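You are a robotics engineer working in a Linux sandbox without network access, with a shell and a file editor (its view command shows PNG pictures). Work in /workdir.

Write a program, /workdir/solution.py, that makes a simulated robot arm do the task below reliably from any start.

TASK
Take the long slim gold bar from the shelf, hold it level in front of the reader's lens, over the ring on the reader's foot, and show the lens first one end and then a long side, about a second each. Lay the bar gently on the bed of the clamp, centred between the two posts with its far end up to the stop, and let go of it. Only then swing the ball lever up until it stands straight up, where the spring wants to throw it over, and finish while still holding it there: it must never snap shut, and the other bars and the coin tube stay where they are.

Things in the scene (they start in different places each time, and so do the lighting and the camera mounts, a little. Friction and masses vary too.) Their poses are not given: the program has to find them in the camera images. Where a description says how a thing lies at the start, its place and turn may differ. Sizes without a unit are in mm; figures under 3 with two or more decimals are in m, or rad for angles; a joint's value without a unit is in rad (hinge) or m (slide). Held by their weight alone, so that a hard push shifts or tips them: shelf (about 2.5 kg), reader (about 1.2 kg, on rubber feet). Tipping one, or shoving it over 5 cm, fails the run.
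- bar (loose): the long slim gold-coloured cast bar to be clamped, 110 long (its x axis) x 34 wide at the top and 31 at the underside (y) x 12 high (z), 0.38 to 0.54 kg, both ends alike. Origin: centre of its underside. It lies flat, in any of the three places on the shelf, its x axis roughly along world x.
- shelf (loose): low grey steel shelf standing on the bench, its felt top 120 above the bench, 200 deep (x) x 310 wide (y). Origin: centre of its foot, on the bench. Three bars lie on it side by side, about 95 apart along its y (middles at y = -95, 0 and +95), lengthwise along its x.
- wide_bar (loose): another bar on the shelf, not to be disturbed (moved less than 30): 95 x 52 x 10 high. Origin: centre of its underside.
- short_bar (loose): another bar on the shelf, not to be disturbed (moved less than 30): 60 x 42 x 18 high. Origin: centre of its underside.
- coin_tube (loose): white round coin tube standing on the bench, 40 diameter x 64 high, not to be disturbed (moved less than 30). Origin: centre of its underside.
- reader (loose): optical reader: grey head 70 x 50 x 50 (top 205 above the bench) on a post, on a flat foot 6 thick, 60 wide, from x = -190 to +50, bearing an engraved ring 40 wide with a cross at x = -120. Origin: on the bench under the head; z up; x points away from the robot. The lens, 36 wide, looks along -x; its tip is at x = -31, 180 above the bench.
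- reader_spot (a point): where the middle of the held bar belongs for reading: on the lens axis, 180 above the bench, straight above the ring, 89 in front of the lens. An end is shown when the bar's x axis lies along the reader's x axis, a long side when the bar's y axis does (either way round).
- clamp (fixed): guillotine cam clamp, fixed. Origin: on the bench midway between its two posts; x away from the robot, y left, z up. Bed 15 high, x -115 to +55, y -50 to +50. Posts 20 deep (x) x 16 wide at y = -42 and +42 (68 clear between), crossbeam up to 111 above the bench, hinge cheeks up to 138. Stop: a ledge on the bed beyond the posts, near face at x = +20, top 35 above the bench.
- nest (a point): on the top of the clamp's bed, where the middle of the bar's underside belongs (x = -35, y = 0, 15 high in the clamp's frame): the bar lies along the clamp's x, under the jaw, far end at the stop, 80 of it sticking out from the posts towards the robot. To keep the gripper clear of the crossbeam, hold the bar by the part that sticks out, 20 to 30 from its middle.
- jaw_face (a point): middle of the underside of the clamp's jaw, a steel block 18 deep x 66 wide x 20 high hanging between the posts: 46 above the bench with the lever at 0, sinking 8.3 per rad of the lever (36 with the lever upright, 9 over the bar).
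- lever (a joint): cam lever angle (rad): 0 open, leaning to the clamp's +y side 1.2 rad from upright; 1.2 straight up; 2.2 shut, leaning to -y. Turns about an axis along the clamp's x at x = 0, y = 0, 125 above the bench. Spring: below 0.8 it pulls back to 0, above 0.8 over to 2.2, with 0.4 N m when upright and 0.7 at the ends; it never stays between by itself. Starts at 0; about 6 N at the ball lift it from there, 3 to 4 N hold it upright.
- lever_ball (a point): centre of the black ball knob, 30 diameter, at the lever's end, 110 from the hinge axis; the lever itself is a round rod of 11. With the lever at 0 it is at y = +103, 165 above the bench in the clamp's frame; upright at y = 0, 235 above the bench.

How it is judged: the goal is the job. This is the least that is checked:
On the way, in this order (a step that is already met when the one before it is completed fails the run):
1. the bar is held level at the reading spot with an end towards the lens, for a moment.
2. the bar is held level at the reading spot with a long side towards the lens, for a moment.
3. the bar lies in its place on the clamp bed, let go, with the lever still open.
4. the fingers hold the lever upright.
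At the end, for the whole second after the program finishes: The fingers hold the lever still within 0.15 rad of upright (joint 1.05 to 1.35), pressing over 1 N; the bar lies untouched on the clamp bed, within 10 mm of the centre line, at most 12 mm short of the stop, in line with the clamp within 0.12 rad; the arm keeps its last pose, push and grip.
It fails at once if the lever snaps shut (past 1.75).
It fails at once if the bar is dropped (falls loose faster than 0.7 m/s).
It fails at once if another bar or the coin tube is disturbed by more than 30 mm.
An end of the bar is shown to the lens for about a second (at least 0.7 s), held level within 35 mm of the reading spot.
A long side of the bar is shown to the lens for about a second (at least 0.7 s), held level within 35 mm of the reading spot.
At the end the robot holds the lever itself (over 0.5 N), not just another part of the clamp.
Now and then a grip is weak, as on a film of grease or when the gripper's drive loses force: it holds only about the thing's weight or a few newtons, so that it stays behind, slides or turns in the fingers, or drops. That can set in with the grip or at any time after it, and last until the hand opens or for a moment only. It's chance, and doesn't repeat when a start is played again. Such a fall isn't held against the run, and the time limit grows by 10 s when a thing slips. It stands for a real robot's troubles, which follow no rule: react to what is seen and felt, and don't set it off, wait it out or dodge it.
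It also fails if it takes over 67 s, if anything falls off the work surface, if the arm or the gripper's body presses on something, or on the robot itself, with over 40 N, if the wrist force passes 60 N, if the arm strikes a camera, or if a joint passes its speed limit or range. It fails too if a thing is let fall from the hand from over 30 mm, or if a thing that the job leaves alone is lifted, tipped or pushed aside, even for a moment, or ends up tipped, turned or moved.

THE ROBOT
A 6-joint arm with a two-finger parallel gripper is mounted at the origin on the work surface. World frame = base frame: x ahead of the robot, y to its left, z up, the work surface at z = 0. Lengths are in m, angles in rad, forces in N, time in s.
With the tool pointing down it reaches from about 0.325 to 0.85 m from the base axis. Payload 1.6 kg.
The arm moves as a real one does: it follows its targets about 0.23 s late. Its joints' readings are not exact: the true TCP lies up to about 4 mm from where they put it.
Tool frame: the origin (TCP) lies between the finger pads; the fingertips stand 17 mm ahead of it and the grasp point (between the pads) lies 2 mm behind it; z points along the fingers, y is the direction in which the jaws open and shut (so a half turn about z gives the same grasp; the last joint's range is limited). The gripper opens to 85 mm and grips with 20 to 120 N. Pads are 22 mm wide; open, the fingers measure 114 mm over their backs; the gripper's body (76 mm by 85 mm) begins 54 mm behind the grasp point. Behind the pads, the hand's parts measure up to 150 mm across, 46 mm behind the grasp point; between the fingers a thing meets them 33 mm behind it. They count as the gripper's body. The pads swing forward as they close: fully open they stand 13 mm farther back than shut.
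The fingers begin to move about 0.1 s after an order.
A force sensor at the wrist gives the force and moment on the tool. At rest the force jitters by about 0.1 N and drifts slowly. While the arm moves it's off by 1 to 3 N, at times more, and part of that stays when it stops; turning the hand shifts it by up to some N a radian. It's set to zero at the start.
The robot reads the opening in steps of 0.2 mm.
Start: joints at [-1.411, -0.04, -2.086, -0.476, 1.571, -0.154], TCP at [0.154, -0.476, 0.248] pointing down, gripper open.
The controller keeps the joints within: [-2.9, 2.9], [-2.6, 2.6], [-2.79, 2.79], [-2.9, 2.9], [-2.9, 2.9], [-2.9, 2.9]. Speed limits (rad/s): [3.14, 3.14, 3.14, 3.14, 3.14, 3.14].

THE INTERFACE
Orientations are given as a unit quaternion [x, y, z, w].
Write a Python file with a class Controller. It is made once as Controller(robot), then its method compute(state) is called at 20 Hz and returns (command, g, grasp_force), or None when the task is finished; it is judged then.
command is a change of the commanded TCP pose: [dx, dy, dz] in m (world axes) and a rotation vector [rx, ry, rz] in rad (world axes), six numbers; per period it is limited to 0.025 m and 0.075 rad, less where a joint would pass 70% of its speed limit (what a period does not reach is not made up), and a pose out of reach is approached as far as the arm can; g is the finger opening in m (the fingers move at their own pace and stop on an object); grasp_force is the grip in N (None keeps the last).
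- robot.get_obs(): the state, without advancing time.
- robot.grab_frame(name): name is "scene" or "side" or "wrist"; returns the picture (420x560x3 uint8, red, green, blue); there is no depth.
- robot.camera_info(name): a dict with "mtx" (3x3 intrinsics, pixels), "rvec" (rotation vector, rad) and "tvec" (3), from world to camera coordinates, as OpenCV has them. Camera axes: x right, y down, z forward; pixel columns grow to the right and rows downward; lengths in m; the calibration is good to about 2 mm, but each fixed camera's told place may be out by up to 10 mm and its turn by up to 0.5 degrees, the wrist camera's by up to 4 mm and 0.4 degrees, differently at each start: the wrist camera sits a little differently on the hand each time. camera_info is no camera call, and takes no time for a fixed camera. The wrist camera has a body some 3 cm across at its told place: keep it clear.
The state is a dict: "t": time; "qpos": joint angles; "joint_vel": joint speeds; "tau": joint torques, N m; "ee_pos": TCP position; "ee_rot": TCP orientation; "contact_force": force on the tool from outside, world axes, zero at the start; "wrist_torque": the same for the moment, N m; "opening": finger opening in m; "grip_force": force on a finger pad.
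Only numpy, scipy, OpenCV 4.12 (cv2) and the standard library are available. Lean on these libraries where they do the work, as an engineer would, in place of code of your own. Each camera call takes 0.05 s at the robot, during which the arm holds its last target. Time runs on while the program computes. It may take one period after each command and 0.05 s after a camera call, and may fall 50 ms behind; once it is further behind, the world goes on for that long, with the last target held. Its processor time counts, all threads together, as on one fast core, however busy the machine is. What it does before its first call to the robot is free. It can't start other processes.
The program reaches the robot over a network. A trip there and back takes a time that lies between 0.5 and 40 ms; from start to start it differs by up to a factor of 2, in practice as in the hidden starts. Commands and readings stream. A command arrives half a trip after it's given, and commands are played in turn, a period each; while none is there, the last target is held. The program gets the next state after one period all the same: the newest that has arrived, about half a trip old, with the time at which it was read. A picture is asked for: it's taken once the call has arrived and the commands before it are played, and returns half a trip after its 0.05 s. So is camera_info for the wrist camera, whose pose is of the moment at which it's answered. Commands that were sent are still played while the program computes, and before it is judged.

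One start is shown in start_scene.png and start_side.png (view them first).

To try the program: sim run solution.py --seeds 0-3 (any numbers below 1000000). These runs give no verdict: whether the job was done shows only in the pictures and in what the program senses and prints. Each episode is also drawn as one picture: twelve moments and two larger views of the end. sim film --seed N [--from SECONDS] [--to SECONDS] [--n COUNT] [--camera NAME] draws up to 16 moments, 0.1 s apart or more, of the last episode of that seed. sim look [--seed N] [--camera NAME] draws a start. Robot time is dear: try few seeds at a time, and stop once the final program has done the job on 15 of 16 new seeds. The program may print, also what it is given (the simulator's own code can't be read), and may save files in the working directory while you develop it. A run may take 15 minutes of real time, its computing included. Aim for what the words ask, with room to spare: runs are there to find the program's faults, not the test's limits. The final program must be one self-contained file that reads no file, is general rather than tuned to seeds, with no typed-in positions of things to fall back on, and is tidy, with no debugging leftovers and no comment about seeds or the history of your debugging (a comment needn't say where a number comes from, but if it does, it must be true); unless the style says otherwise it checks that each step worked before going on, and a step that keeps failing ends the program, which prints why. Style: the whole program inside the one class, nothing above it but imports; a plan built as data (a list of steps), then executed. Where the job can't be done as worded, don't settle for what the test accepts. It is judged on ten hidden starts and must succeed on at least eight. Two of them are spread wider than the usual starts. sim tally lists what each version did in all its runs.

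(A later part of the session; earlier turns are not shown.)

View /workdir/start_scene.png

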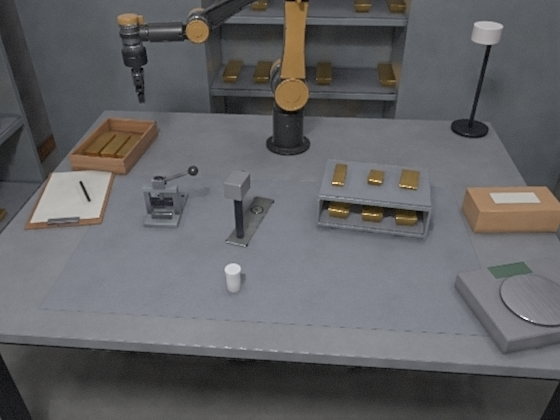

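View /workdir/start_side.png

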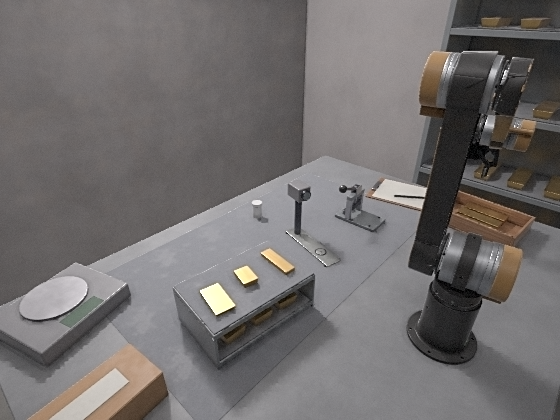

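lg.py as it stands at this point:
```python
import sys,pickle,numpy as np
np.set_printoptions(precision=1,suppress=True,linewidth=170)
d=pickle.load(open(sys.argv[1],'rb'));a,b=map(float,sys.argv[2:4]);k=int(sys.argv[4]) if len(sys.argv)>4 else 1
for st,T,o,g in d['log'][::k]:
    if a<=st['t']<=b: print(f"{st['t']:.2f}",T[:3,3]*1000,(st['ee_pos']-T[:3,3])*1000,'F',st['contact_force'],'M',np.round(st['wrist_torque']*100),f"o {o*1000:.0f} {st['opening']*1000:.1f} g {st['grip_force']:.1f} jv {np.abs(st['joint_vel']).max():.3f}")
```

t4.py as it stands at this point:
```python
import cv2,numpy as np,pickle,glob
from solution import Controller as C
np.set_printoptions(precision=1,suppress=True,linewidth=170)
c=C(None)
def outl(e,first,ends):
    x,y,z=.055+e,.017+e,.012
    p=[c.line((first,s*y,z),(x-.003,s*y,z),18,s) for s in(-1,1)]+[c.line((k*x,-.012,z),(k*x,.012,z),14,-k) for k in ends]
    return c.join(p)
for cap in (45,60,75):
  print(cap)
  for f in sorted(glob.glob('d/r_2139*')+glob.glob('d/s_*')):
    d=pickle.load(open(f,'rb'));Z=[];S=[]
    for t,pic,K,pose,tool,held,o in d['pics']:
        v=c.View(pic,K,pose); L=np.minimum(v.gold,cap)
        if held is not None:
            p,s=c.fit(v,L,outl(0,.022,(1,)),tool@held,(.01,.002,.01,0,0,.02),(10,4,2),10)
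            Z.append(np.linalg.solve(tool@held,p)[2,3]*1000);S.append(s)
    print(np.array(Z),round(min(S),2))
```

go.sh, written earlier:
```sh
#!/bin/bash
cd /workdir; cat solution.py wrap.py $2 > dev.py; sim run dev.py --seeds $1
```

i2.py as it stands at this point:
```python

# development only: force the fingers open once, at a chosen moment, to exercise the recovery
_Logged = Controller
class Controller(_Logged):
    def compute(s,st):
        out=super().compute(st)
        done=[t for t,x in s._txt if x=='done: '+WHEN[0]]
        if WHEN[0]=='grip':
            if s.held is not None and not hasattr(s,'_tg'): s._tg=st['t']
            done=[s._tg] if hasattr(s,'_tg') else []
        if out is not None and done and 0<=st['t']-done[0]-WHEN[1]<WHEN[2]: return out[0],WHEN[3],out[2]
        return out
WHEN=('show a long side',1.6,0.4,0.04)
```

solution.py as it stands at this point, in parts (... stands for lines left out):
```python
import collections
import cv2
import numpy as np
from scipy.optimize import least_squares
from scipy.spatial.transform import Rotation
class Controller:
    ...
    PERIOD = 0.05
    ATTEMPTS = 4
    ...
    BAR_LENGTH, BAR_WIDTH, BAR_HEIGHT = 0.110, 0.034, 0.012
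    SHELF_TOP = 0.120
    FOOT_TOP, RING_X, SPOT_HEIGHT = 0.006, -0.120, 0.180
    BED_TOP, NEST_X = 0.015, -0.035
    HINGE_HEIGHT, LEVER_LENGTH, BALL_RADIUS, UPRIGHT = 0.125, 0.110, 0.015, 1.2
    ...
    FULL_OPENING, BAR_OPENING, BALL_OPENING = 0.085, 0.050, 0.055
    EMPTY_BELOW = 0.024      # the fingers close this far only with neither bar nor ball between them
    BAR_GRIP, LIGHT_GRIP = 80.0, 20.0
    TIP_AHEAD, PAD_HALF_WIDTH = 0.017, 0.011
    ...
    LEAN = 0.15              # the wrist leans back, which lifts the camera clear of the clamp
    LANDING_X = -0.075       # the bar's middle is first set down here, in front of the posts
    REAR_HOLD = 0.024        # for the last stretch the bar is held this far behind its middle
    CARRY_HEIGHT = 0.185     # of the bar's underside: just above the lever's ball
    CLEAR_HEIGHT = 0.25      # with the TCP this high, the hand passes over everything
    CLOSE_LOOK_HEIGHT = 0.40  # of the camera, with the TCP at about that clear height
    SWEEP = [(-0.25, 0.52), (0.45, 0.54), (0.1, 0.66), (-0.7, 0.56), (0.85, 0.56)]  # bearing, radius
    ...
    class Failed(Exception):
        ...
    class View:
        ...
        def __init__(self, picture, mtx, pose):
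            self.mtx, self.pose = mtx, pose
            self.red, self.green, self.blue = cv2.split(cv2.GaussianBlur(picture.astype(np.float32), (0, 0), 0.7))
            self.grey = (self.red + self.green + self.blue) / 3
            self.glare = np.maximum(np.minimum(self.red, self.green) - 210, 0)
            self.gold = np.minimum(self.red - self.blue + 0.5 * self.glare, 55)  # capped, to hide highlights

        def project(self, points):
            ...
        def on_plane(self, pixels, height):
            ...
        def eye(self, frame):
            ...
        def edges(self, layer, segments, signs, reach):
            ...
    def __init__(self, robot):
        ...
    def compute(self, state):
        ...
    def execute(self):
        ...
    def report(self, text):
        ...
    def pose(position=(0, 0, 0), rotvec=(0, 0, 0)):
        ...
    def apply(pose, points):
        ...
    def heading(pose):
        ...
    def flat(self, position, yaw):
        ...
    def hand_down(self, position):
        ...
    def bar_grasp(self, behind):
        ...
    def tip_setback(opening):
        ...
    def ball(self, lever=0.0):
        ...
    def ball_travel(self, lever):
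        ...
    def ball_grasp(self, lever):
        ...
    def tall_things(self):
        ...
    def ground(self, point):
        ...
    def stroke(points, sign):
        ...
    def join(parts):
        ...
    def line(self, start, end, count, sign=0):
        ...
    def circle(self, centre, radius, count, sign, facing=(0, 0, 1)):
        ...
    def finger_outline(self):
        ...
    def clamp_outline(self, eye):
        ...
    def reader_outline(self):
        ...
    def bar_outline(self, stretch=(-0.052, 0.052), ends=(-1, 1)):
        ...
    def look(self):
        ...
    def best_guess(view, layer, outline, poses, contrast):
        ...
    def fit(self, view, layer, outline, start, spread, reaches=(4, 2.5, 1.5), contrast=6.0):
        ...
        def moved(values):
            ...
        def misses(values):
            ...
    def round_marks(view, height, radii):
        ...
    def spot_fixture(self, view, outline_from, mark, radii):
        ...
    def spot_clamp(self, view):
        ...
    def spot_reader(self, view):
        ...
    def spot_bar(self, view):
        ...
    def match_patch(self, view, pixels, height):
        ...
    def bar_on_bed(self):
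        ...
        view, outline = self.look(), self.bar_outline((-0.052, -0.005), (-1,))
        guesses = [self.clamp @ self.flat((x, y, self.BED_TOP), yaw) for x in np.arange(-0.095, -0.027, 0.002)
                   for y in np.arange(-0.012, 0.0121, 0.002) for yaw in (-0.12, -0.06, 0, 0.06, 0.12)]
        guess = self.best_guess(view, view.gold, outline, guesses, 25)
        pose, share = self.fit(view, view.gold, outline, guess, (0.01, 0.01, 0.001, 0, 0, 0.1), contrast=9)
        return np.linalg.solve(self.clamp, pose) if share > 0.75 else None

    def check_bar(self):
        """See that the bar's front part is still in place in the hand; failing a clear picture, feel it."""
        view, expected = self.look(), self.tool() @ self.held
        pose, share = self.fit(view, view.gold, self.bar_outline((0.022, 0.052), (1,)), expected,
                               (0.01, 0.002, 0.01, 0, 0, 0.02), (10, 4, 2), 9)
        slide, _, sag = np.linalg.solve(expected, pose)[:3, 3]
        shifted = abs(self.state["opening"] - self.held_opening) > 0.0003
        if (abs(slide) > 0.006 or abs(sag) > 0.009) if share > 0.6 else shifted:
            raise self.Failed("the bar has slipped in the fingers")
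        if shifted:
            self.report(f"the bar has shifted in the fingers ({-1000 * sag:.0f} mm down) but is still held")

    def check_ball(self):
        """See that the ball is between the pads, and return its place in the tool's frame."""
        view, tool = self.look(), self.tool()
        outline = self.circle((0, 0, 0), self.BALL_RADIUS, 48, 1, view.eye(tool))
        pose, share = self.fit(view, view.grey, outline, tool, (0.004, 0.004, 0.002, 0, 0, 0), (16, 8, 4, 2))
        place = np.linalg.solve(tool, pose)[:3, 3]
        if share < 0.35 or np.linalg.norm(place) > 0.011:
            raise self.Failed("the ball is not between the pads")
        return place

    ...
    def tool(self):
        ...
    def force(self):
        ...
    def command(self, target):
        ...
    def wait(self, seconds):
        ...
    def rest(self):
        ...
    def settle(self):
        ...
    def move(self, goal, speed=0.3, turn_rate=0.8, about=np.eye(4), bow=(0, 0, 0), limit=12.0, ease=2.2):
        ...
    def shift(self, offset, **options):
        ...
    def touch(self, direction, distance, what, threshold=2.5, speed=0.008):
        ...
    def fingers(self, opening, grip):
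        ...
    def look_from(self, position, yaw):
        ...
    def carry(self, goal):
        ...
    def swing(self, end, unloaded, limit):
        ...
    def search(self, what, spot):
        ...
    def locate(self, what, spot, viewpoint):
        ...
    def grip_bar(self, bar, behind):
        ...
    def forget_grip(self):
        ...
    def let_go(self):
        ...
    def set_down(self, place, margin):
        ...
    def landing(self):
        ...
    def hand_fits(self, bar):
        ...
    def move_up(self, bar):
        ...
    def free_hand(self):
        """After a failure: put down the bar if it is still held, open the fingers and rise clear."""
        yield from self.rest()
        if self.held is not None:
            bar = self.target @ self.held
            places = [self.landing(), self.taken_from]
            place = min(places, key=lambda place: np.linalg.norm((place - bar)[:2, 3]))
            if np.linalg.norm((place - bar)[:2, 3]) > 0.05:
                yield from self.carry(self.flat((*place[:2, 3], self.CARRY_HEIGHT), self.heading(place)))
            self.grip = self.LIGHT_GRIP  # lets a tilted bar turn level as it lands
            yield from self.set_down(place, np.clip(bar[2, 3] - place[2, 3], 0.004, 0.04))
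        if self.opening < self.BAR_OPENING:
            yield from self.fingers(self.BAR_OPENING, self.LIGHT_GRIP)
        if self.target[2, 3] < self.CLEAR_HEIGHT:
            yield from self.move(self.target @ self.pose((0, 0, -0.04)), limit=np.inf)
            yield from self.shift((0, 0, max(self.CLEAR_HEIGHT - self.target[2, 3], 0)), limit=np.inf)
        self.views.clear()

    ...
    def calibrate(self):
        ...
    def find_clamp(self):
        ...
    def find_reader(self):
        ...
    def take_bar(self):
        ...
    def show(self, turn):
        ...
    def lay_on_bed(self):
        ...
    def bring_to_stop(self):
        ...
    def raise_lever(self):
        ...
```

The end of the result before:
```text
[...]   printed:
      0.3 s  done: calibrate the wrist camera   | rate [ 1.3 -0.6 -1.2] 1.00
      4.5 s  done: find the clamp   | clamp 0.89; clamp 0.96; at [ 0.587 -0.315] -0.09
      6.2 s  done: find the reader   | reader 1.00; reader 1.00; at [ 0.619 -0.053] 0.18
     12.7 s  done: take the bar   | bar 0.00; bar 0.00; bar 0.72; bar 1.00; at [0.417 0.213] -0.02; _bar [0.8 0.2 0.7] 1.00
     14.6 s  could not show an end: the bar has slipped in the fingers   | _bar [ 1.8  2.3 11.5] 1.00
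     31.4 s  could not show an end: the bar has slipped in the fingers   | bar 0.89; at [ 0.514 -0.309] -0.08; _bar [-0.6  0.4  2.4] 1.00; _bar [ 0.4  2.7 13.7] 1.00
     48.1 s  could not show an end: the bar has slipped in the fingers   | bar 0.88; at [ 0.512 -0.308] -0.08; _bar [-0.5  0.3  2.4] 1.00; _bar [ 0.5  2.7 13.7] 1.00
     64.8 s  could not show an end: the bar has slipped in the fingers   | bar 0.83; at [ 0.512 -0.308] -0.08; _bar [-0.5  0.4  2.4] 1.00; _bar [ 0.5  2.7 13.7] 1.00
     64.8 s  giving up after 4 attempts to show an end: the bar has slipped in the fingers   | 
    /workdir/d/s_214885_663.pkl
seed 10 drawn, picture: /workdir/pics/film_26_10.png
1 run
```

```bash
cd /workdir; python3 lg.py d/s_214671_184.pkl 17.5 18.7 1; echo; python3 lg.py d/s_214791_101.pkl 12.2 13.4 1; python3 -c "
import pickle,cv2,numpy as np
from solution import Controller as C
d=pickle.load(open('d/s_214885_663.pkl','rb')); print([round(p[0],1) for p in d['pics']])
o=[];g=[]
for i in (5,6,7):
  p=d['pics'][i]; v=C.View(p[1],p[2],p[3])
  o.append(cv2.resize(p[1][100:330,200:420,::-1],None,fx=3,fy=3,interpolation=cv2.INTER_CUBIC))
  g.append(cv2.cvtColor(cv2.resize(np.uint8(np.clip(v.gold*4,0,255))[100:330,200:420],None,fx=3,fy=3),8))
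  print(p[1][200,265:285].T)
cv2.imwrite('m.png',np.vstack([np.hstack(o),np.hstack(g)]))"
```

View /workdir/m.png

```text
17.54 [410.3 325.1 205.2] [ 32.3 -60.1  -3.2] F [ 0.   0.3 -5.2] M [ 8. 30.  0.] o 0 30.1 g 80.2 jv 0.608
17.59 [407.1 331.2 205.5] [ 28.8 -53.8  -2.5] F [ 0.1  0.1 -5. ] M [ 1. 26. -0.] o 0 30.1 g 80.2 jv 0.573
17.64 [404.7 335.6 205.7] [ 25.  -46.4  -1.4] F [ 0.2  0.5 -3.7] M [ 4. 24. -0.] o 0 30.1 g 80.2 jv 0.526
17.69 [403.3 338.3 205.8] [ 20.6 -38.5  -0.8] F [ 0.9  1.3 -4.1] M [ 4. 26.  0.] o 0 30.1 g 80.2 jv 0.473
17.74 [402.9 339.2 205.8] [ 15.8 -30.   -0.4] F [ 0.6  2.  -4.6] M [ 5. 27.  0.] o 0 30.1 g 80.2 jv 0.413
17.79 [402.9 339.2 204.6] [ 11.3 -21.9   1.2] F [ 1.4  1.3 -4.4] M [ 6. 28.  0.] o 0 30.1 g 80.2 jv 0.346
17.84 [402.9 339.2 201.1] [  7.6 -15.3   5. ] F [ 0.7  1.8 -5. ] M [ 9. 29.  1.] o 0 30.1 g 80.2 jv 0.278
17.89 [402.9 339.2 196.1] [  4.8 -10.3  10.2] F [-0.9  1.5 -4.8] M [ 6. 28.  1.] o 0 30.1 g 80.2 jv 0.202
17.94 [402.9 339.2 190.5] [ 3.  -6.9 15.7] F [ 0.7  0.6 -3.8] M [ 6. 25.  1.] o 0 30.1 g 80.2 jv 0.144
17.99 [402.9 339.2 185.5] [ 1.7 -4.6 19.5] F [ 0.7  0.6 -4. ] M [ 2. 25. -0.] o 0 30.1 g 80.2 jv 0.099
18.04 [402.9 339.2 182.1] [ 1.2 -3.  21.2] F [ 0.6  0.5 -4.7] M [-2. 30. -1.] o 0 30.1 g 80.2 jv 0.167
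18.09 [402.9 339.2 180.8] [ 1.5 -1.6 20.6] F [ 1.3  0.8 -3.3] M [ 3. 18. -0.] o 0 30.1 g 80.2 jv 0.242
18.14 [402.9 339.2 180.8] [ 1.4 -1.  17.1] F [ 0.9  0.3 -4.2] M [ 1. 21. -1.] o 0 30.1 g 80.2 jv 0.253
18.19 [402.9 339.2 180.8] [ 0.9 -0.8 12.8] F [ 0.5 -0.3 -4.9] M [-2. 24. -1.] o 0 30.1 g 80.2 jv 0.243
18.24 [402.9 339.2 180.8] [ 0.6 -0.8  9. ] F [ 1.2  0.  -5.2] M [-2. 25. -2.] o 0 30.1 g 80.2 jv 0.205
18.29 [402.9 339.2 180.8] [ 0.4 -0.7  6.3] F [ 1.2  0.2 -4.4] M [-2. 22. -2.] o 0 30.2 g 70.4 jv 0.161
18.34 [402.9 339.2 180.8] [ 0.4 -0.7  4.5] F [ 0.7  0.2 -4.1] M [-2. 20. -1.] o 0 30.2 g 60.4 jv 0.118
18.39 [402.9 339.2 180.8] [ 0.5 -0.5  3.5] F [ 0.9 -0.3 -0.5] M [-6. 12. -2.] o 0 28.9 g 0.0 jv 0.108
18.44 [402.9 339.2 180.8] [ 0.9 -0.2  3.4] F [1.2 0.2 0.4] M [ 0.  9. -1.] o 0 21.0 g 0.0 jv 0.056
18.49 [402.9 339.2 180.8] [ 0.8 -0.2  2.9] F [0.9 0.1 0.3] M [-1. 11. -2.] o 0 12.9 g 0.0 jv 0.029
18.54 [402.9 339.2 180.8] [ 0.6 -0.3  2.3] F [1.1 0.2 0.3] M [-0. 11. -1.] o 0 4.9 g 0.0 jv 0.020
18.59 [402.9 339.2 180.8] [ 0.5 -0.3  1.9] F [1.1 0.3 0.2] M [-1. 11. -1.] o 0 0.2 g 0.0 jv 0.013
18.64 [402.9 339.2 180.8] [ 0.4 -0.3  1.6] F [1.1 0.3 0.1] M [-1. 11. -2.] o 0 0.0 g 0.0 jv 0.008
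18.69 [402.9 339.2 180.8] [ 0.3 -0.4  1.3] F [1.1 0.2 0.1] M [-1. 11. -1.] o 50 0.0 g 0.0 jv 0.006

12.23 [488.2 281.6 140.9] [-0.8 -0.8 -3.1] F [0.3 0.1 0.3] M [ 1.  1. -1.] o 50 50.1 g 0.2 jv 0.062
12.28 [488.2 281.6 140.9] [-1.1 -0.8 -2.8] F [-0.1  0.3 -0.1] M [-1. 10.  0.] o 50 50.1 g 0.0 jv 0.041
12.33 [488.2 281.6 140.9] [-1.2 -0.8 -2.4] F [-0.1  0.4 -0.1] M [-1. 11. -0.] o 0 50.1 g 0.0 jv 0.026
12.38 [488.2 281.6 140.9] [-1.  -0.7 -1.8] F [-0.1  0.5 -0.1] M [-1. 10. -0.] o 0 50.1 g 0.0 jv 0.020
12.43 [488.2 281.6 140.9] [-0.8 -0.7 -1.2] F [-0.4  0.3  0. ] M [-1. 10.  0.] o 0 50.1 g 0.0 jv 0.016
12.48 [488.2 281.6 140.9] [-0.7 -0.6 -0.8] F [-0.6  0.4 -0.2] M [-1. 10. -0.] o 0 45.4 g 0.0 jv 0.012
12.53 [488.2 281.6 140.9] [-0.5 -0.6 -0.5] F [-0.3  0.2 -0.2] M [-1. 10. -0.] o 0 38.0 g 0.0 jv 0.009
12.58 [488.2 281.6 140.9] [-0.3 -0.6  0. ] F [-1.   0.2  5.4] M [-6. 11. -1.] o 0 30.9 g 50.5 jv 0.038
12.63 [488.2 281.6 140.9] [-0.2 -0.5  0.2] F [0.3 0.4 0.2] M [ 1. -2. -0.] o 0 30.1 g 81.3 jv 0.009
12.68 [488.2 281.6 140.9] [-0.2 -0.6  0.2] F [ 0.2  0.4 -0. ] M [ 0.  2. -0.] o 0 30.1 g 81.3 jv 0.009
12.73 [488.2 281.6 140.9] [-0.2 -0.6  0.2] F [ 0.4  0.7 -0.4] M [ 6. -1.  0.] o 0 30.1 g 81.3 jv 0.003
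12.78 [488.2 281.6 142. ] [-0.2 -0.5 -0.9] F [ 0.4  0.6 -0.6] M [ 3. -2. -0.] o 0 30.1 g 81.3 jv 0.004
12.83 [488.2 281.6 145.2] [-0.3 -0.6 -4.3] F [ 0.1  0.3 -2.4] M [ 0.  7. -1.] o 0 31.4 g 39.2 jv 0.016
12.88 [488.2 281.6 150.4] [-0.3 -0.6 -9.4] F [-0.1  0.2 -1.2] M [ 3. 11. -0.] o 0 32.1 g 11.7 jv 0.005
12.93 [488.2 281.6 157.1] [ -0.3  -0.6 -15.9] F [-0.1  0.3 -1.2] M [ 7. 11.  0.] o 0 32.1 g 11.6 jv 0.041
12.98 [488.2 281.6 164.9] [ -0.4  -0.6 -22.9] F [-0.4  0.6 -1.2] M [ 6. 13.  0.] o 0 32.3 g 10.5 jv 0.100
13.03 [488.2 281.6 173.4] [ -0.5  -0.6 -29.4] F [-0.4  0.8 -1.7] M [ 6. 13.  0.] o 0 32.1 g 9.6 jv 0.170
13.08 [488.2 281.6 181.8] [ -0.4  -0.6 -34.6] F [-0.7  1.  -1.4] M [ 2. 12. -0.] o 0 32.1 g 7.5 jv 0.252
13.13 [488.2 281.6 189.6] [ -0.2  -0.5 -37.9] F [-1.1  0.2 -0.4] M [ 8. 12.  2.] o 0 31.8 g 2.4 jv 0.328
13.18 [488.2 281.6 196.3] [  0.   -0.4 -38.9] F [-1.1 -0.3 -0.2] M [-1. 10.  0.] o 0 24.0 g 0.0 jv 0.395
13.23 [488.2 281.6 196.3] [  0.2  -0.4 -32.3] F [-0.4 -0.7 -0.2] M [-1. 11.  0.] o 0 16.0 g 0.0 jv 0.442
13.28 [488.2 281.6 196.3] [  0.4  -0.4 -25.3] F [0.  0.1 0.4] M [-1.  9.  0.] o 0 7.9 g 0.0 jv 0.461
13.33 [488.2 281.6 196.3] [  0.6  -0.3 -18.2] F [-0.6 -0.5  0.4] M [-1.  9. -0.] o 0 0.8 g 0.0 jv 0.408
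13.38 [488.2 281.6 196.3] [  0.7  -0.1 -12.1] F [-0.4  0.2  0.4] M [-1.  9.  0.] o 0 0.0 g 0.0 jv 0.323
[0.3, 2.8, 4.5, 6.2, 8.1, 12.7, 14.6, 23.4, 29.9, 31.4, 40.0, 46.5, 48.1, 56.9, 63.3, 64.8]
[[153 157 145 123 138 175 197 190 193 192 198 198 194 194 195 200 201 187
  201 196]
 [144 143 125  97 107 140 160 151 153 152 158 158 154 153 155 160 161 147
  161 157]
 [138 131 105  67  67  92 107  95  95  94 100  99  95  94  96 101 102  88
  103  98]]
[[255 255 239 184 248 255 255 251 254 254 255 255 255 255 253 255 255 252
  255 255]
 [249 246 222 163 225 251 235 225 226 224 223 224 222 221 219 221 223 215
  218 217]
 [235 224 189 116 165 181 160 148 148 147 146 147 145 145 143 145 147 140
  143 141]]
[[254 255 254 255 255 254 255 254 255 255 255 255 255 255 255 255 254 255
  254 255]
 [208 209 208 209 211 209 209 208 210 210 210 210 210 211 210 209 209 210
  208 208]
 [135 136 135 136 138 135 136 135 136 136 137 136 136 137 137 136 135 136
  135 135]]
```

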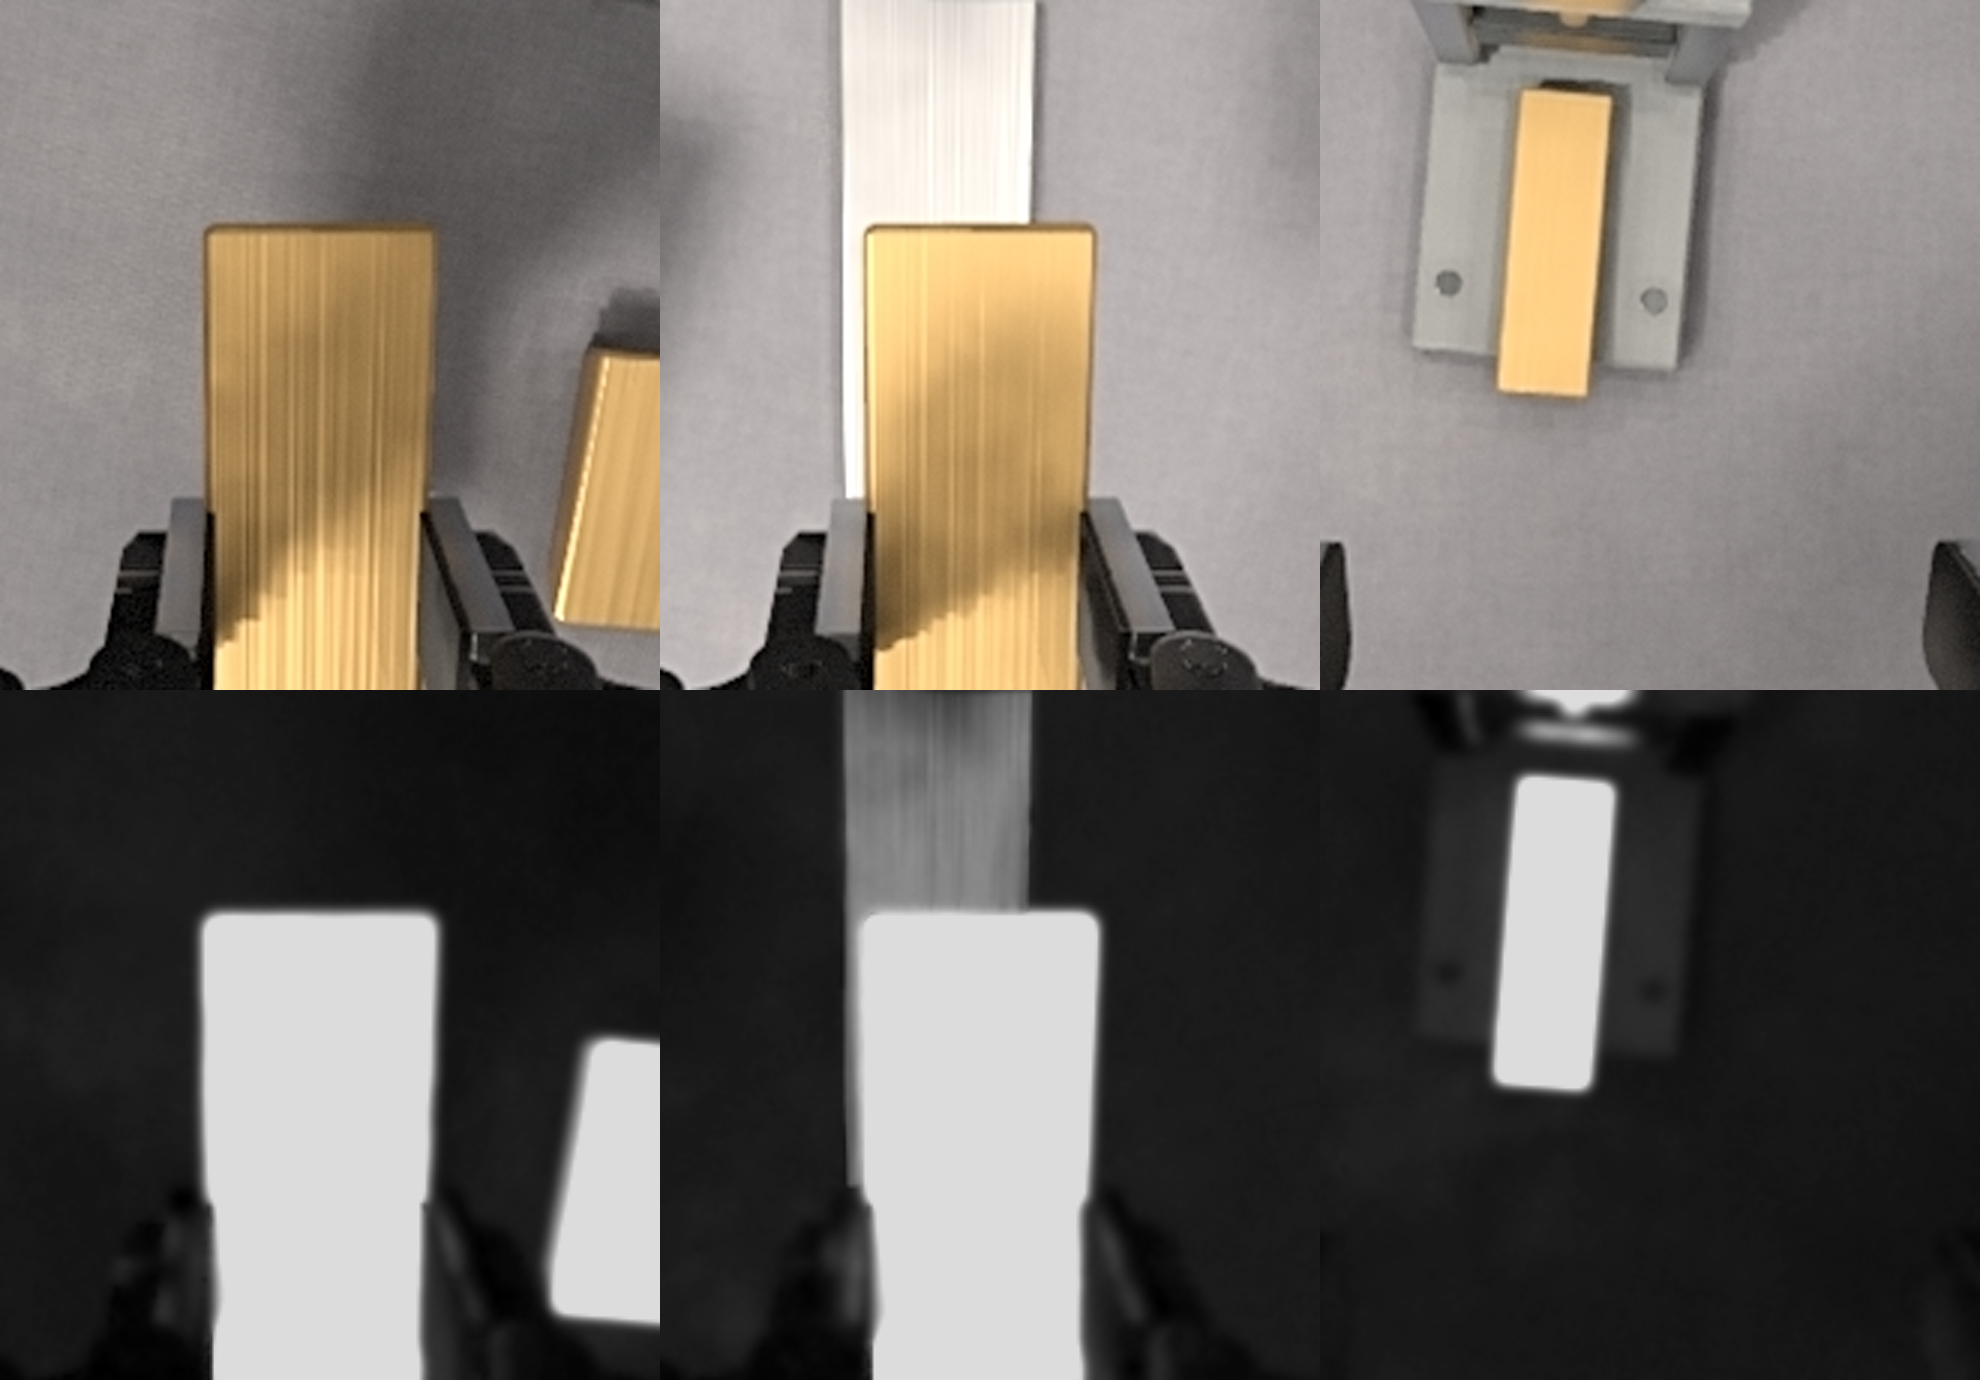

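```bash
cd /workdir; python3 lg.py d/s_214885_663.pkl 16.5 22 5; cat > t4.py <<'E'
import cv2,numpy as np,pickle,glob
from solution import Controller as C
np.set_printoptions(precision=1,suppress=True,linewidth=170)
c=C(None)
for cap in (55,70):
  print(cap)
  for f in sorted(glob.glob('d/r_2139*')+glob.glob('d/s_*')):
    d=pickle.load(open(f,'rb'));Z=[];S=[]
    for t,pic,K,pose,tool,held,o in d['pics']:
        v=c.View(pic,K,pose); L=np.minimum(v.red-v.blue,cap)
        if held is not None:
            p,s=c.fit(v,L,c.bar_outline((.022,.052),(1,)),tool@held,(.01,.002,.01,0,0,.02),(10,4,2),9)
            Z.append((np.linalg.solve(tool@held,p)[2,3]*1000,o*1000));S.append(s)
    print(np.array(Z)[:,0],round(min(S),2),np.unique(np.round(np.array(Z)[:,1],1)))
E
python3 t4.py
```

```text
16.73 [ 512.1 -308.5   79.4] [ 1.4 -1.7 47.1] F [ 0.1 -0.2 -4.8] M [ 3. 23.  1.] o 0 30.1 g 80.6 jv 0.583
16.98 [ 512.1 -308.5   75.5] [ 0.8 -1.3 12.3] F [ 0.2 -1.  -5.9] M [ 3. 24.  1.] o 0 30.1 g 80.6 jv 0.261
17.23 [ 512.1 -308.5   75.5] [ 0.4 -0.8  2.4] F [ 0.1 -0.3 -4.8] M [ 3. 23.  1.] o 0 30.1 g 80.6 jv 0.043
17.48 [ 512.1 -308.5   72.3] [ 0.2 -0.6  4. ] F [ 0.3 -0.6 -4.7] M [ 3. 22.  1.] o 0 30.1 g 80.6 jv 0.021
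17.73 [ 512.1 -308.5   68.3] [-0.  -0.5  4.9] F [-0.1 -0.5 -4.7] M [ 3. 23.  2.] o 0 30.1 g 80.6 jv 0.040
17.98 [ 512.1 -308.5   64.3] [-0.1 -0.6  5. ] F [ 0.3 -0.7 -4.6] M [ 4. 23.  1.] o 0 30.1 g 80.6 jv 0.044
18.23 [ 512.1 -308.5   60.3] [-0.1 -0.6  5. ] F [ 0.1 -0.8 -4.9] M [ 3. 23.  2.] o 0 30.1 g 80.6 jv 0.045
18.48 [ 512.1 -308.5   56.3] [-0.1 -0.5  5. ] F [-0.1 -0.4 -4.8] M [ 4. 23.  1.] o 0 30.1 g 80.6 jv 0.044
18.73 [ 512.1 -308.5   52.3] [-0.2 -0.5  4.9] F [ 0.1 -0.3 -4.9] M [ 4. 22.  2.] o 0 30.1 g 80.6 jv 0.044
18.98 [ 512.1 -308.5   48.3] [-0.3 -0.3  4.7] F [ 0.  -0.4 -4.9] M [ 3. 22.  1.] o 0 30.1 g 80.6 jv 0.044
19.23 [ 512.1 -308.5   44.3] [-0.6 -0.2  4.5] F [ 0.2 -0.7 -4.8] M [ 2. 23.  1.] o 0 30.1 g 80.6 jv 0.045
19.48 [ 512.1 -308.5   40.3] [-0.2 -0.4  4.8] F [ 0.2 -0.4 -4.3] M [ 3. 22.  2.] o 0 30.1 g 80.6 jv 0.045
19.73 [ 512.1 -308.5   36.3] [-0.1 -0.5  5. ] F [ 0.4 -0.2 -5. ] M [ 3. 23.  2.] o 0 30.1 g 80.6 jv 0.046
19.98 [ 512.1 -308.5   32.3] [-0.1 -0.5  5. ] F [-0.1 -0.9 -4.6] M [ 2. 23.  1.] o 0 30.1 g 80.6 jv 0.047
20.23 [ 512.1 -308.5   36.5] [ 1.2 -1.5 -0.2] F [-1.3  0.5  5.9] M [ 4. 25.  1.] o 50 30.1 g 81.9 jv 0.001
20.48 [ 512.1 -308.5   36.5] [ 0.7 -1.1  0. ] F [ 0.1 -0.6  0.1] M [ 2. 10.  2.] o 50 50.1 g 0.0 jv 0.019
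20.73 [ 512.1 -308.5   51.8] [  0.1  -0.6 -14.6] F [ 0.3 -0.6 -0.4] M [ 3. 11.  2.] o 50 50.1 g 0.0 jv 0.040
20.98 [ 511.4 -308.4   66.1] [  0.9  -0.8 -15.4] F [ 0.7 -0.9  0.1] M [ 3. 10.  2.] o 50 50.1 g 0.0 jv 0.207
21.23 [ 506.8 -308.    96.4] [  4.3  -0.7 -29.6] F [ 0.  -0.8 -0.5] M [ 3. 10.  2.] o 50 50.1 g 0.0 jv 0.254
21.48 [ 506.1 -307.9  112.2] [  1.8  -0.9 -20.1] F [ 0.6 -0.1  0. ] M [3. 9. 2.] o 50 50.1 g 0.0 jv 0.223
21.73 [ 506.1 -307.9  168.6] [ -1.    0.3 -57.1] F [ 0.4 -0.2 -2.1] M [ 4. 11.  2.] o 50 50.1 g 0.0 jv 0.413
21.98 [ 506.1 -307.9  230.6] [ -0.4  -0.4 -69. ] F [-0.3 -1.2  0.1] M [2. 9. 2.] o 50 50.1 g 0.0 jv 0.751
55
[-0.5  0.9 -1.1 -1.1  0.3  0.3  1.1] 1.0 [30.1]
[ 2.5  2.3  2.4  2.4 -0.1 -0.1  2.7] 1.0 [30.1]
[ 0.  -0.3  0.3  0.3 -2.9 -2.9  0.2] 1.0 [30.1]
[-1.5  1.4  1.5] 1.0 [30.1]
[ 1.4 -0.2 -0.2 -0.2 -0.2 -0.4] 1.0 [30.1]
[-0.3  0.9  0.9 -6.  -6.  -4.5] 1.0 [29.4 30.1]
[-0.5  0.4  0.5  0.6  0.6  0.8] 1.0 [30.1]
[-0.9  1.4  1.4 -2.  -2.   1.5] 1.0 [30.1]
[-1.  -4.2 -4.2 -0.4 -1.1 -1.  -1.6] 1.0 [29.4 30.1]
[ 0.8  0.9 -1.8 -1.8 -1.2 -1.3  0.2] 1.0 [30.1]
[ 1.1  1.9  1.9 -2.1 -2.1  3.3] 1.0 [30.1]
[0.7 2.6 2.4 2.3 2.4 2.4 2.4 2.3] 1.0 [29.9 30.1]
70
[-2.5 -1.8 -3.5 -3.5 -2.1 -2.1 -1.2] 1.0 [30.1]
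[-0.1  0.3  0.4  0.4 -2.8 -2.7  0.8] 1.0 [30.1]
[-2.6 -3.1 -2.3 -2.2 -5.1 -5.1 -2.5] 1.0 [30.1]
[-3.2 -0.   0. ] 1.0 [30.1]
[-1.1 -3.2 -3.2 -3.3 -3.2 -3.1] 1.0 [30.1]
[-2.8 -1.7 -1.7 -8.5 -8.4 -6.7] 1.0 [29.4 30.1]
[-2.6 -2.3 -2.2 -1.7 -1.8 -1.5] 1.0 [30.1]
[-2.8 -0.1 -0.1 -4.2 -4.2  0.3] 1.0 [30.1]
[-3.6 -6.6 -6.6 -2.  -3.  -3.  -3.3] 1.0 [29.4 30.1]
[-1.1 -0.9 -3.3 -3.3 -3.5 -3.5 -2.1] 1.0 [30.1]
[-0.7 -0.7 -0.7 -2.5 -2.4  1. ] 1.0 [30.1]
[-1.5  0.5  0.3  0.5  0.3  0.5  0.3  0.5] 1.0 [29.9 30.1]
```

```bash
cd /workdir; python3 - <<'E'
s=open('solution.py').read()
def rep(a,b):
    global s
    assert s.count(a)==1,(a,s.count(a)); s=s.replace(a,b)
rep("            self.grip = self.LIGHT_GRIP  # lets a tilted bar turn level as it lands\n","")
rep("self.gold = np.minimum(self.red - self.blue + 0.5 * self.glare, 55)  # capped, to hide highlights",
"self.yellow = np.minimum(self.red - self.blue, 55)  # capped, to hide the highlights within a bar\n            self.gold = np.minimum(self.yellow + 0.5 * self.glare, 55)  # also where a bar glares white")
a=s.index("    def check_bar(");b=s.index("    def check_ball(")
s=s[:a]+'''    def check_bar(self):
        """See that the bar is still in place in the hand. A slip down the pads also shows in the opening,
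        so the picture is judged more strictly once that has changed."""
        view, expected = self.look(), self.tool() @ self.held
        pose, share = self.fit(view, view.yellow, self.bar_outline((0.022, 0.052), (1,)), expected,
                               (0.01, 0.002, 0.01, 0, 0, 0.02), (10, 4, 2), 9)
        slide, _, rise = np.linalg.solve(expected, pose)[:3, 3]
        felt, clear = abs(self.state["opening"] - self.held_opening) > 0.0004, share > 0.6
        seen = clear and (abs(slide) > 0.006 or abs(rise) > (0.009 if felt else 0.015))
        if seen or (felt and not clear):
            raise self.Failed("the bar has slipped in the fingers")
        if felt:
            self.report(f"the bar has slid {-1000 * rise:.0f} mm down the pads but is still held")

'''+s[b:]
open('solution.py','w').write(s)
E
(cat inj.py; echo "WHEN=('show a long side',1.6,0.4,0.04)") > i2.py; ./go.sh 10 i2.py
(cat inj.py; echo "WHEN=('take the bar',1.0,0.4,0.04)") > i2.py; ./go.sh 11 i2.py
(cat inj.py; echo "WHEN=('show an end',0.0,0.4,0.04)") > i2.py; ./go.sh 0 i2.py
```

```text
seed 10: ran (58.88 s, 0.79 s of it while the program computed)
  peaks (forces smoothed over 0.04 s; joint_speed as a share of its limit): {'wrist_N': 31.77, 'joint_speed': 0.48}
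  printed:
      0.3 s  done: calibrate the wrist camera   | rate [ 1.3 -0.6 -1.2] 1.00
      4.5 s  done: find the clamp   | clamp 0.88; clamp 0.97; at [ 0.587 -0.315] -0.09
      6.2 s  done: find the reader   | reader 0.99; reader 1.00; at [ 0.619 -0.053] 0.18
     12.7 s  done: take the bar   | bar 0.00; bar 0.00; bar 0.72; bar 1.00; at [0.417 0.213] -0.02; _bar [0.8 0.2 0.6] 1.00
     15.5 s  done: show an end   | _bar [1.2 0.4 2.7] 1.00; _bar [1.2 0.4 2.6] 1.00
     18.9 s  done: show a long side   | _bar [0.9 0.2 0.6] 1.00; _bar [0.9 0.2 0.7] 1.00
     21.2 s  could not lay the bar on the clamp's bed: the bar has left the fingers   | 
     37.7 s  done: lay the bar on the clamp's bed   | bar 0.89; bar 0.66; at [ 0.433 -0.246] 0.67; _bar [-0.1  0.4  2. ] 1.00; _bar [-0.2  0.5  2.8] 1.00
     38.6 s  the bar lies 39.4 mm short, -0.9 mm aside, -0.005 rad askew   | _bed [2.6 1.1 3.9] 1.00
     46.7 s  the bar lies -0.3 mm short, -0.3 mm aside, -0.000 rad askew   | _bed [ 0.3 -0.3  5.2] 1.00
     46.7 s  done: bring the bar up to the stop   | 
     57.6 s  done: raise the lever   | ball [-0.9  0.2  0.4] 0.88; ball [-0.7  0.2  0.6] 0.79
    /workdir/d/s_215009_828.pkl
seed 10 drawn, picture: /workdir/pics/film_27_10.png
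1 run
seed 11: ran (27.25 s, 0.61 s of it while the program computed)
  peaks (forces smoothed over 0.04 s; joint_speed as a share of its limit): {'wrist_N': 6.97, 'joint_speed': 0.29}
  printed:
      0.3 s  done: calibrate the wrist camera   | rate [ 1.5  0.  -2.2] 1.00
      4.5 s  done: find the clamp   | clamp 0.85; clamp 0.77; at [ 0.627 -0.318] 0.05
      6.4 s  done: find the reader   | reader 0.80; reader 1.00; at [ 0.693 -0.065] -0.15
     14.3 s  done: take the bar   | bar 0.00; bar 0.00; bar 0.00; bar 1.00; bar 1.00; at [0.568 0.264] -0.34; _bar [ 0.3 -0.4 -0.3] 1.00
     15.9 s  could not show an end: the bar has left the fingers   | 
     20.2 s  could not show an end: there is no room for the hand where the bar lies   | bar 1.00; bar 1.00; at [0.648 0.025] 0.09
     23.0 s  could not show an end: there is no room for the hand where the bar lies   | bar 1.00; bar 1.00; at [0.648 0.025] 0.09
     25.9 s  could not show an end: there is no room for the hand where the bar lies   | bar 1.00; bar 1.00; at [0.648 0.025] 0.09
     25.9 s  giving up after 4 attempts to show an end: there is no room for the hand where the bar lies   | 
    /workdir/d/s_215051_498.pkl
seed 11 drawn, picture: /workdir/pics/film_28_11.png
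1 run
seed 0: ran (21.94 s, 0.75 s of it while the program computed)
  peaks (forces smoothed over 0.04 s; joint_speed as a share of its limit): {'wrist_N': 8.23, 'joint_speed': 0.42}
  printed:
      0.3 s  done: calibrate the wrist camera   | rate [ 0.7  0.1 -1.2] 1.00
      4.5 s  done: find the clamp   | clamp 0.86; clamp 0.94; at [ 0.536 -0.27 ] 0.06
      6.5 s  done: find the reader   | reader 0.91; reader 1.00; at [0.569 0.045] -0.23
     12.8 s  done: take the bar   | bar 0.72; bar 1.00; at [0.465 0.303] -0.24; _bar [1.1 0.  0.5] 1.00
     15.3 s  done: show an end   | _bar [ 0.4 -0.3 -2.2] 1.00; _bar [ 0.4 -0.3 -2.3] 1.00
     16.0 s  could not show a long side: the bar has left the fingers   | 
     19.4 s  could not show a long side: there is no room for the hand where the bar lies   | bar 1.00; at [0.455 0.074] -0.25
     20.0 s  could not show a long side: there is no room for the hand where the bar lies   | bar 1.00; at [0.455 0.074] -0.25
     20.6 s  could not show a long side: there is no room for the hand where the bar lies   | bar 1.00; at [0.455 0.074] -0.25
     20.6 s  giving up after 4 attempts to show a long side: there is no room for the hand where the bar lies   | 
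    /workdir/d/s_215083_6.pkl
seed 0 drawn, picture: /workdir/pics/film_29_0.png
1 run
```

```bash
cd /workdir; python3 -c "
import pickle,cv2,numpy as np
from solution import Controller as C
d=pickle.load(open('d/s_215009_828.pkl','rb'))
print([(round(s[0]['t'],2),np.round(s[0]['contact_force'])) for s in d['log'] if np.linalg.norm(s[0]['contact_force'])>22])
print([round(p[0],1) for p in d['pics']])
o=[d['pics'][i][1] for i in (10,11)]
d=pickle.load(open('d/s_215051_498.pkl','rb')); o.append(d['pics'][-1][1])
d=pickle.load(open('d/s_215083_6.pkl','rb')); o.append(d['pics'][-1][1])
c=C(None); p=d['pics'][3]; v=C.View(p[1],p[2],p[3]); im=p[1].copy()
for x in (-.035,-.025,-.015,.035,.045,.055):
  a,b=v.project(c.apply(d['reader'],[(x,.025,.205),(x,-.025,.205)])); cv2.line(im,tuple(map(int,a)),tuple(map(int,b)),(255,0,0))
o+=[im,p[1]]
cv2.imwrite('m.png',np.vstack([np.hstack(o[:3]),np.hstack(o[3:])])[:,:,::-1])"
```

View /workdir/m.png

```text
[(44.1, array([-14.,   5.,  17.])), (44.15, array([-17.,   7.,  19.])), (44.2, array([-17.,   7.,  19.])), (44.25, array([-17.,   7.,  20.])), (44.3, array([-17.,   7.,  19.])), (44.35, array([-14.,   5.,  19.])), (44.8, array([-14.,   5.,  19.])), (44.85, array([-18.,   7.,  24.])), (44.9, array([-19.,   8.,  25.])), (44.95, array([-18.,   7.,  25.]))]
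[0.3, 2.9, 4.5, 6.2, 8.1, 12.7, 14.6, 15.5, 18.1, 18.9, 24.9, 26.4, 33.0, 35.0, 38.6, 46.7, 51.1, 57.6]
```

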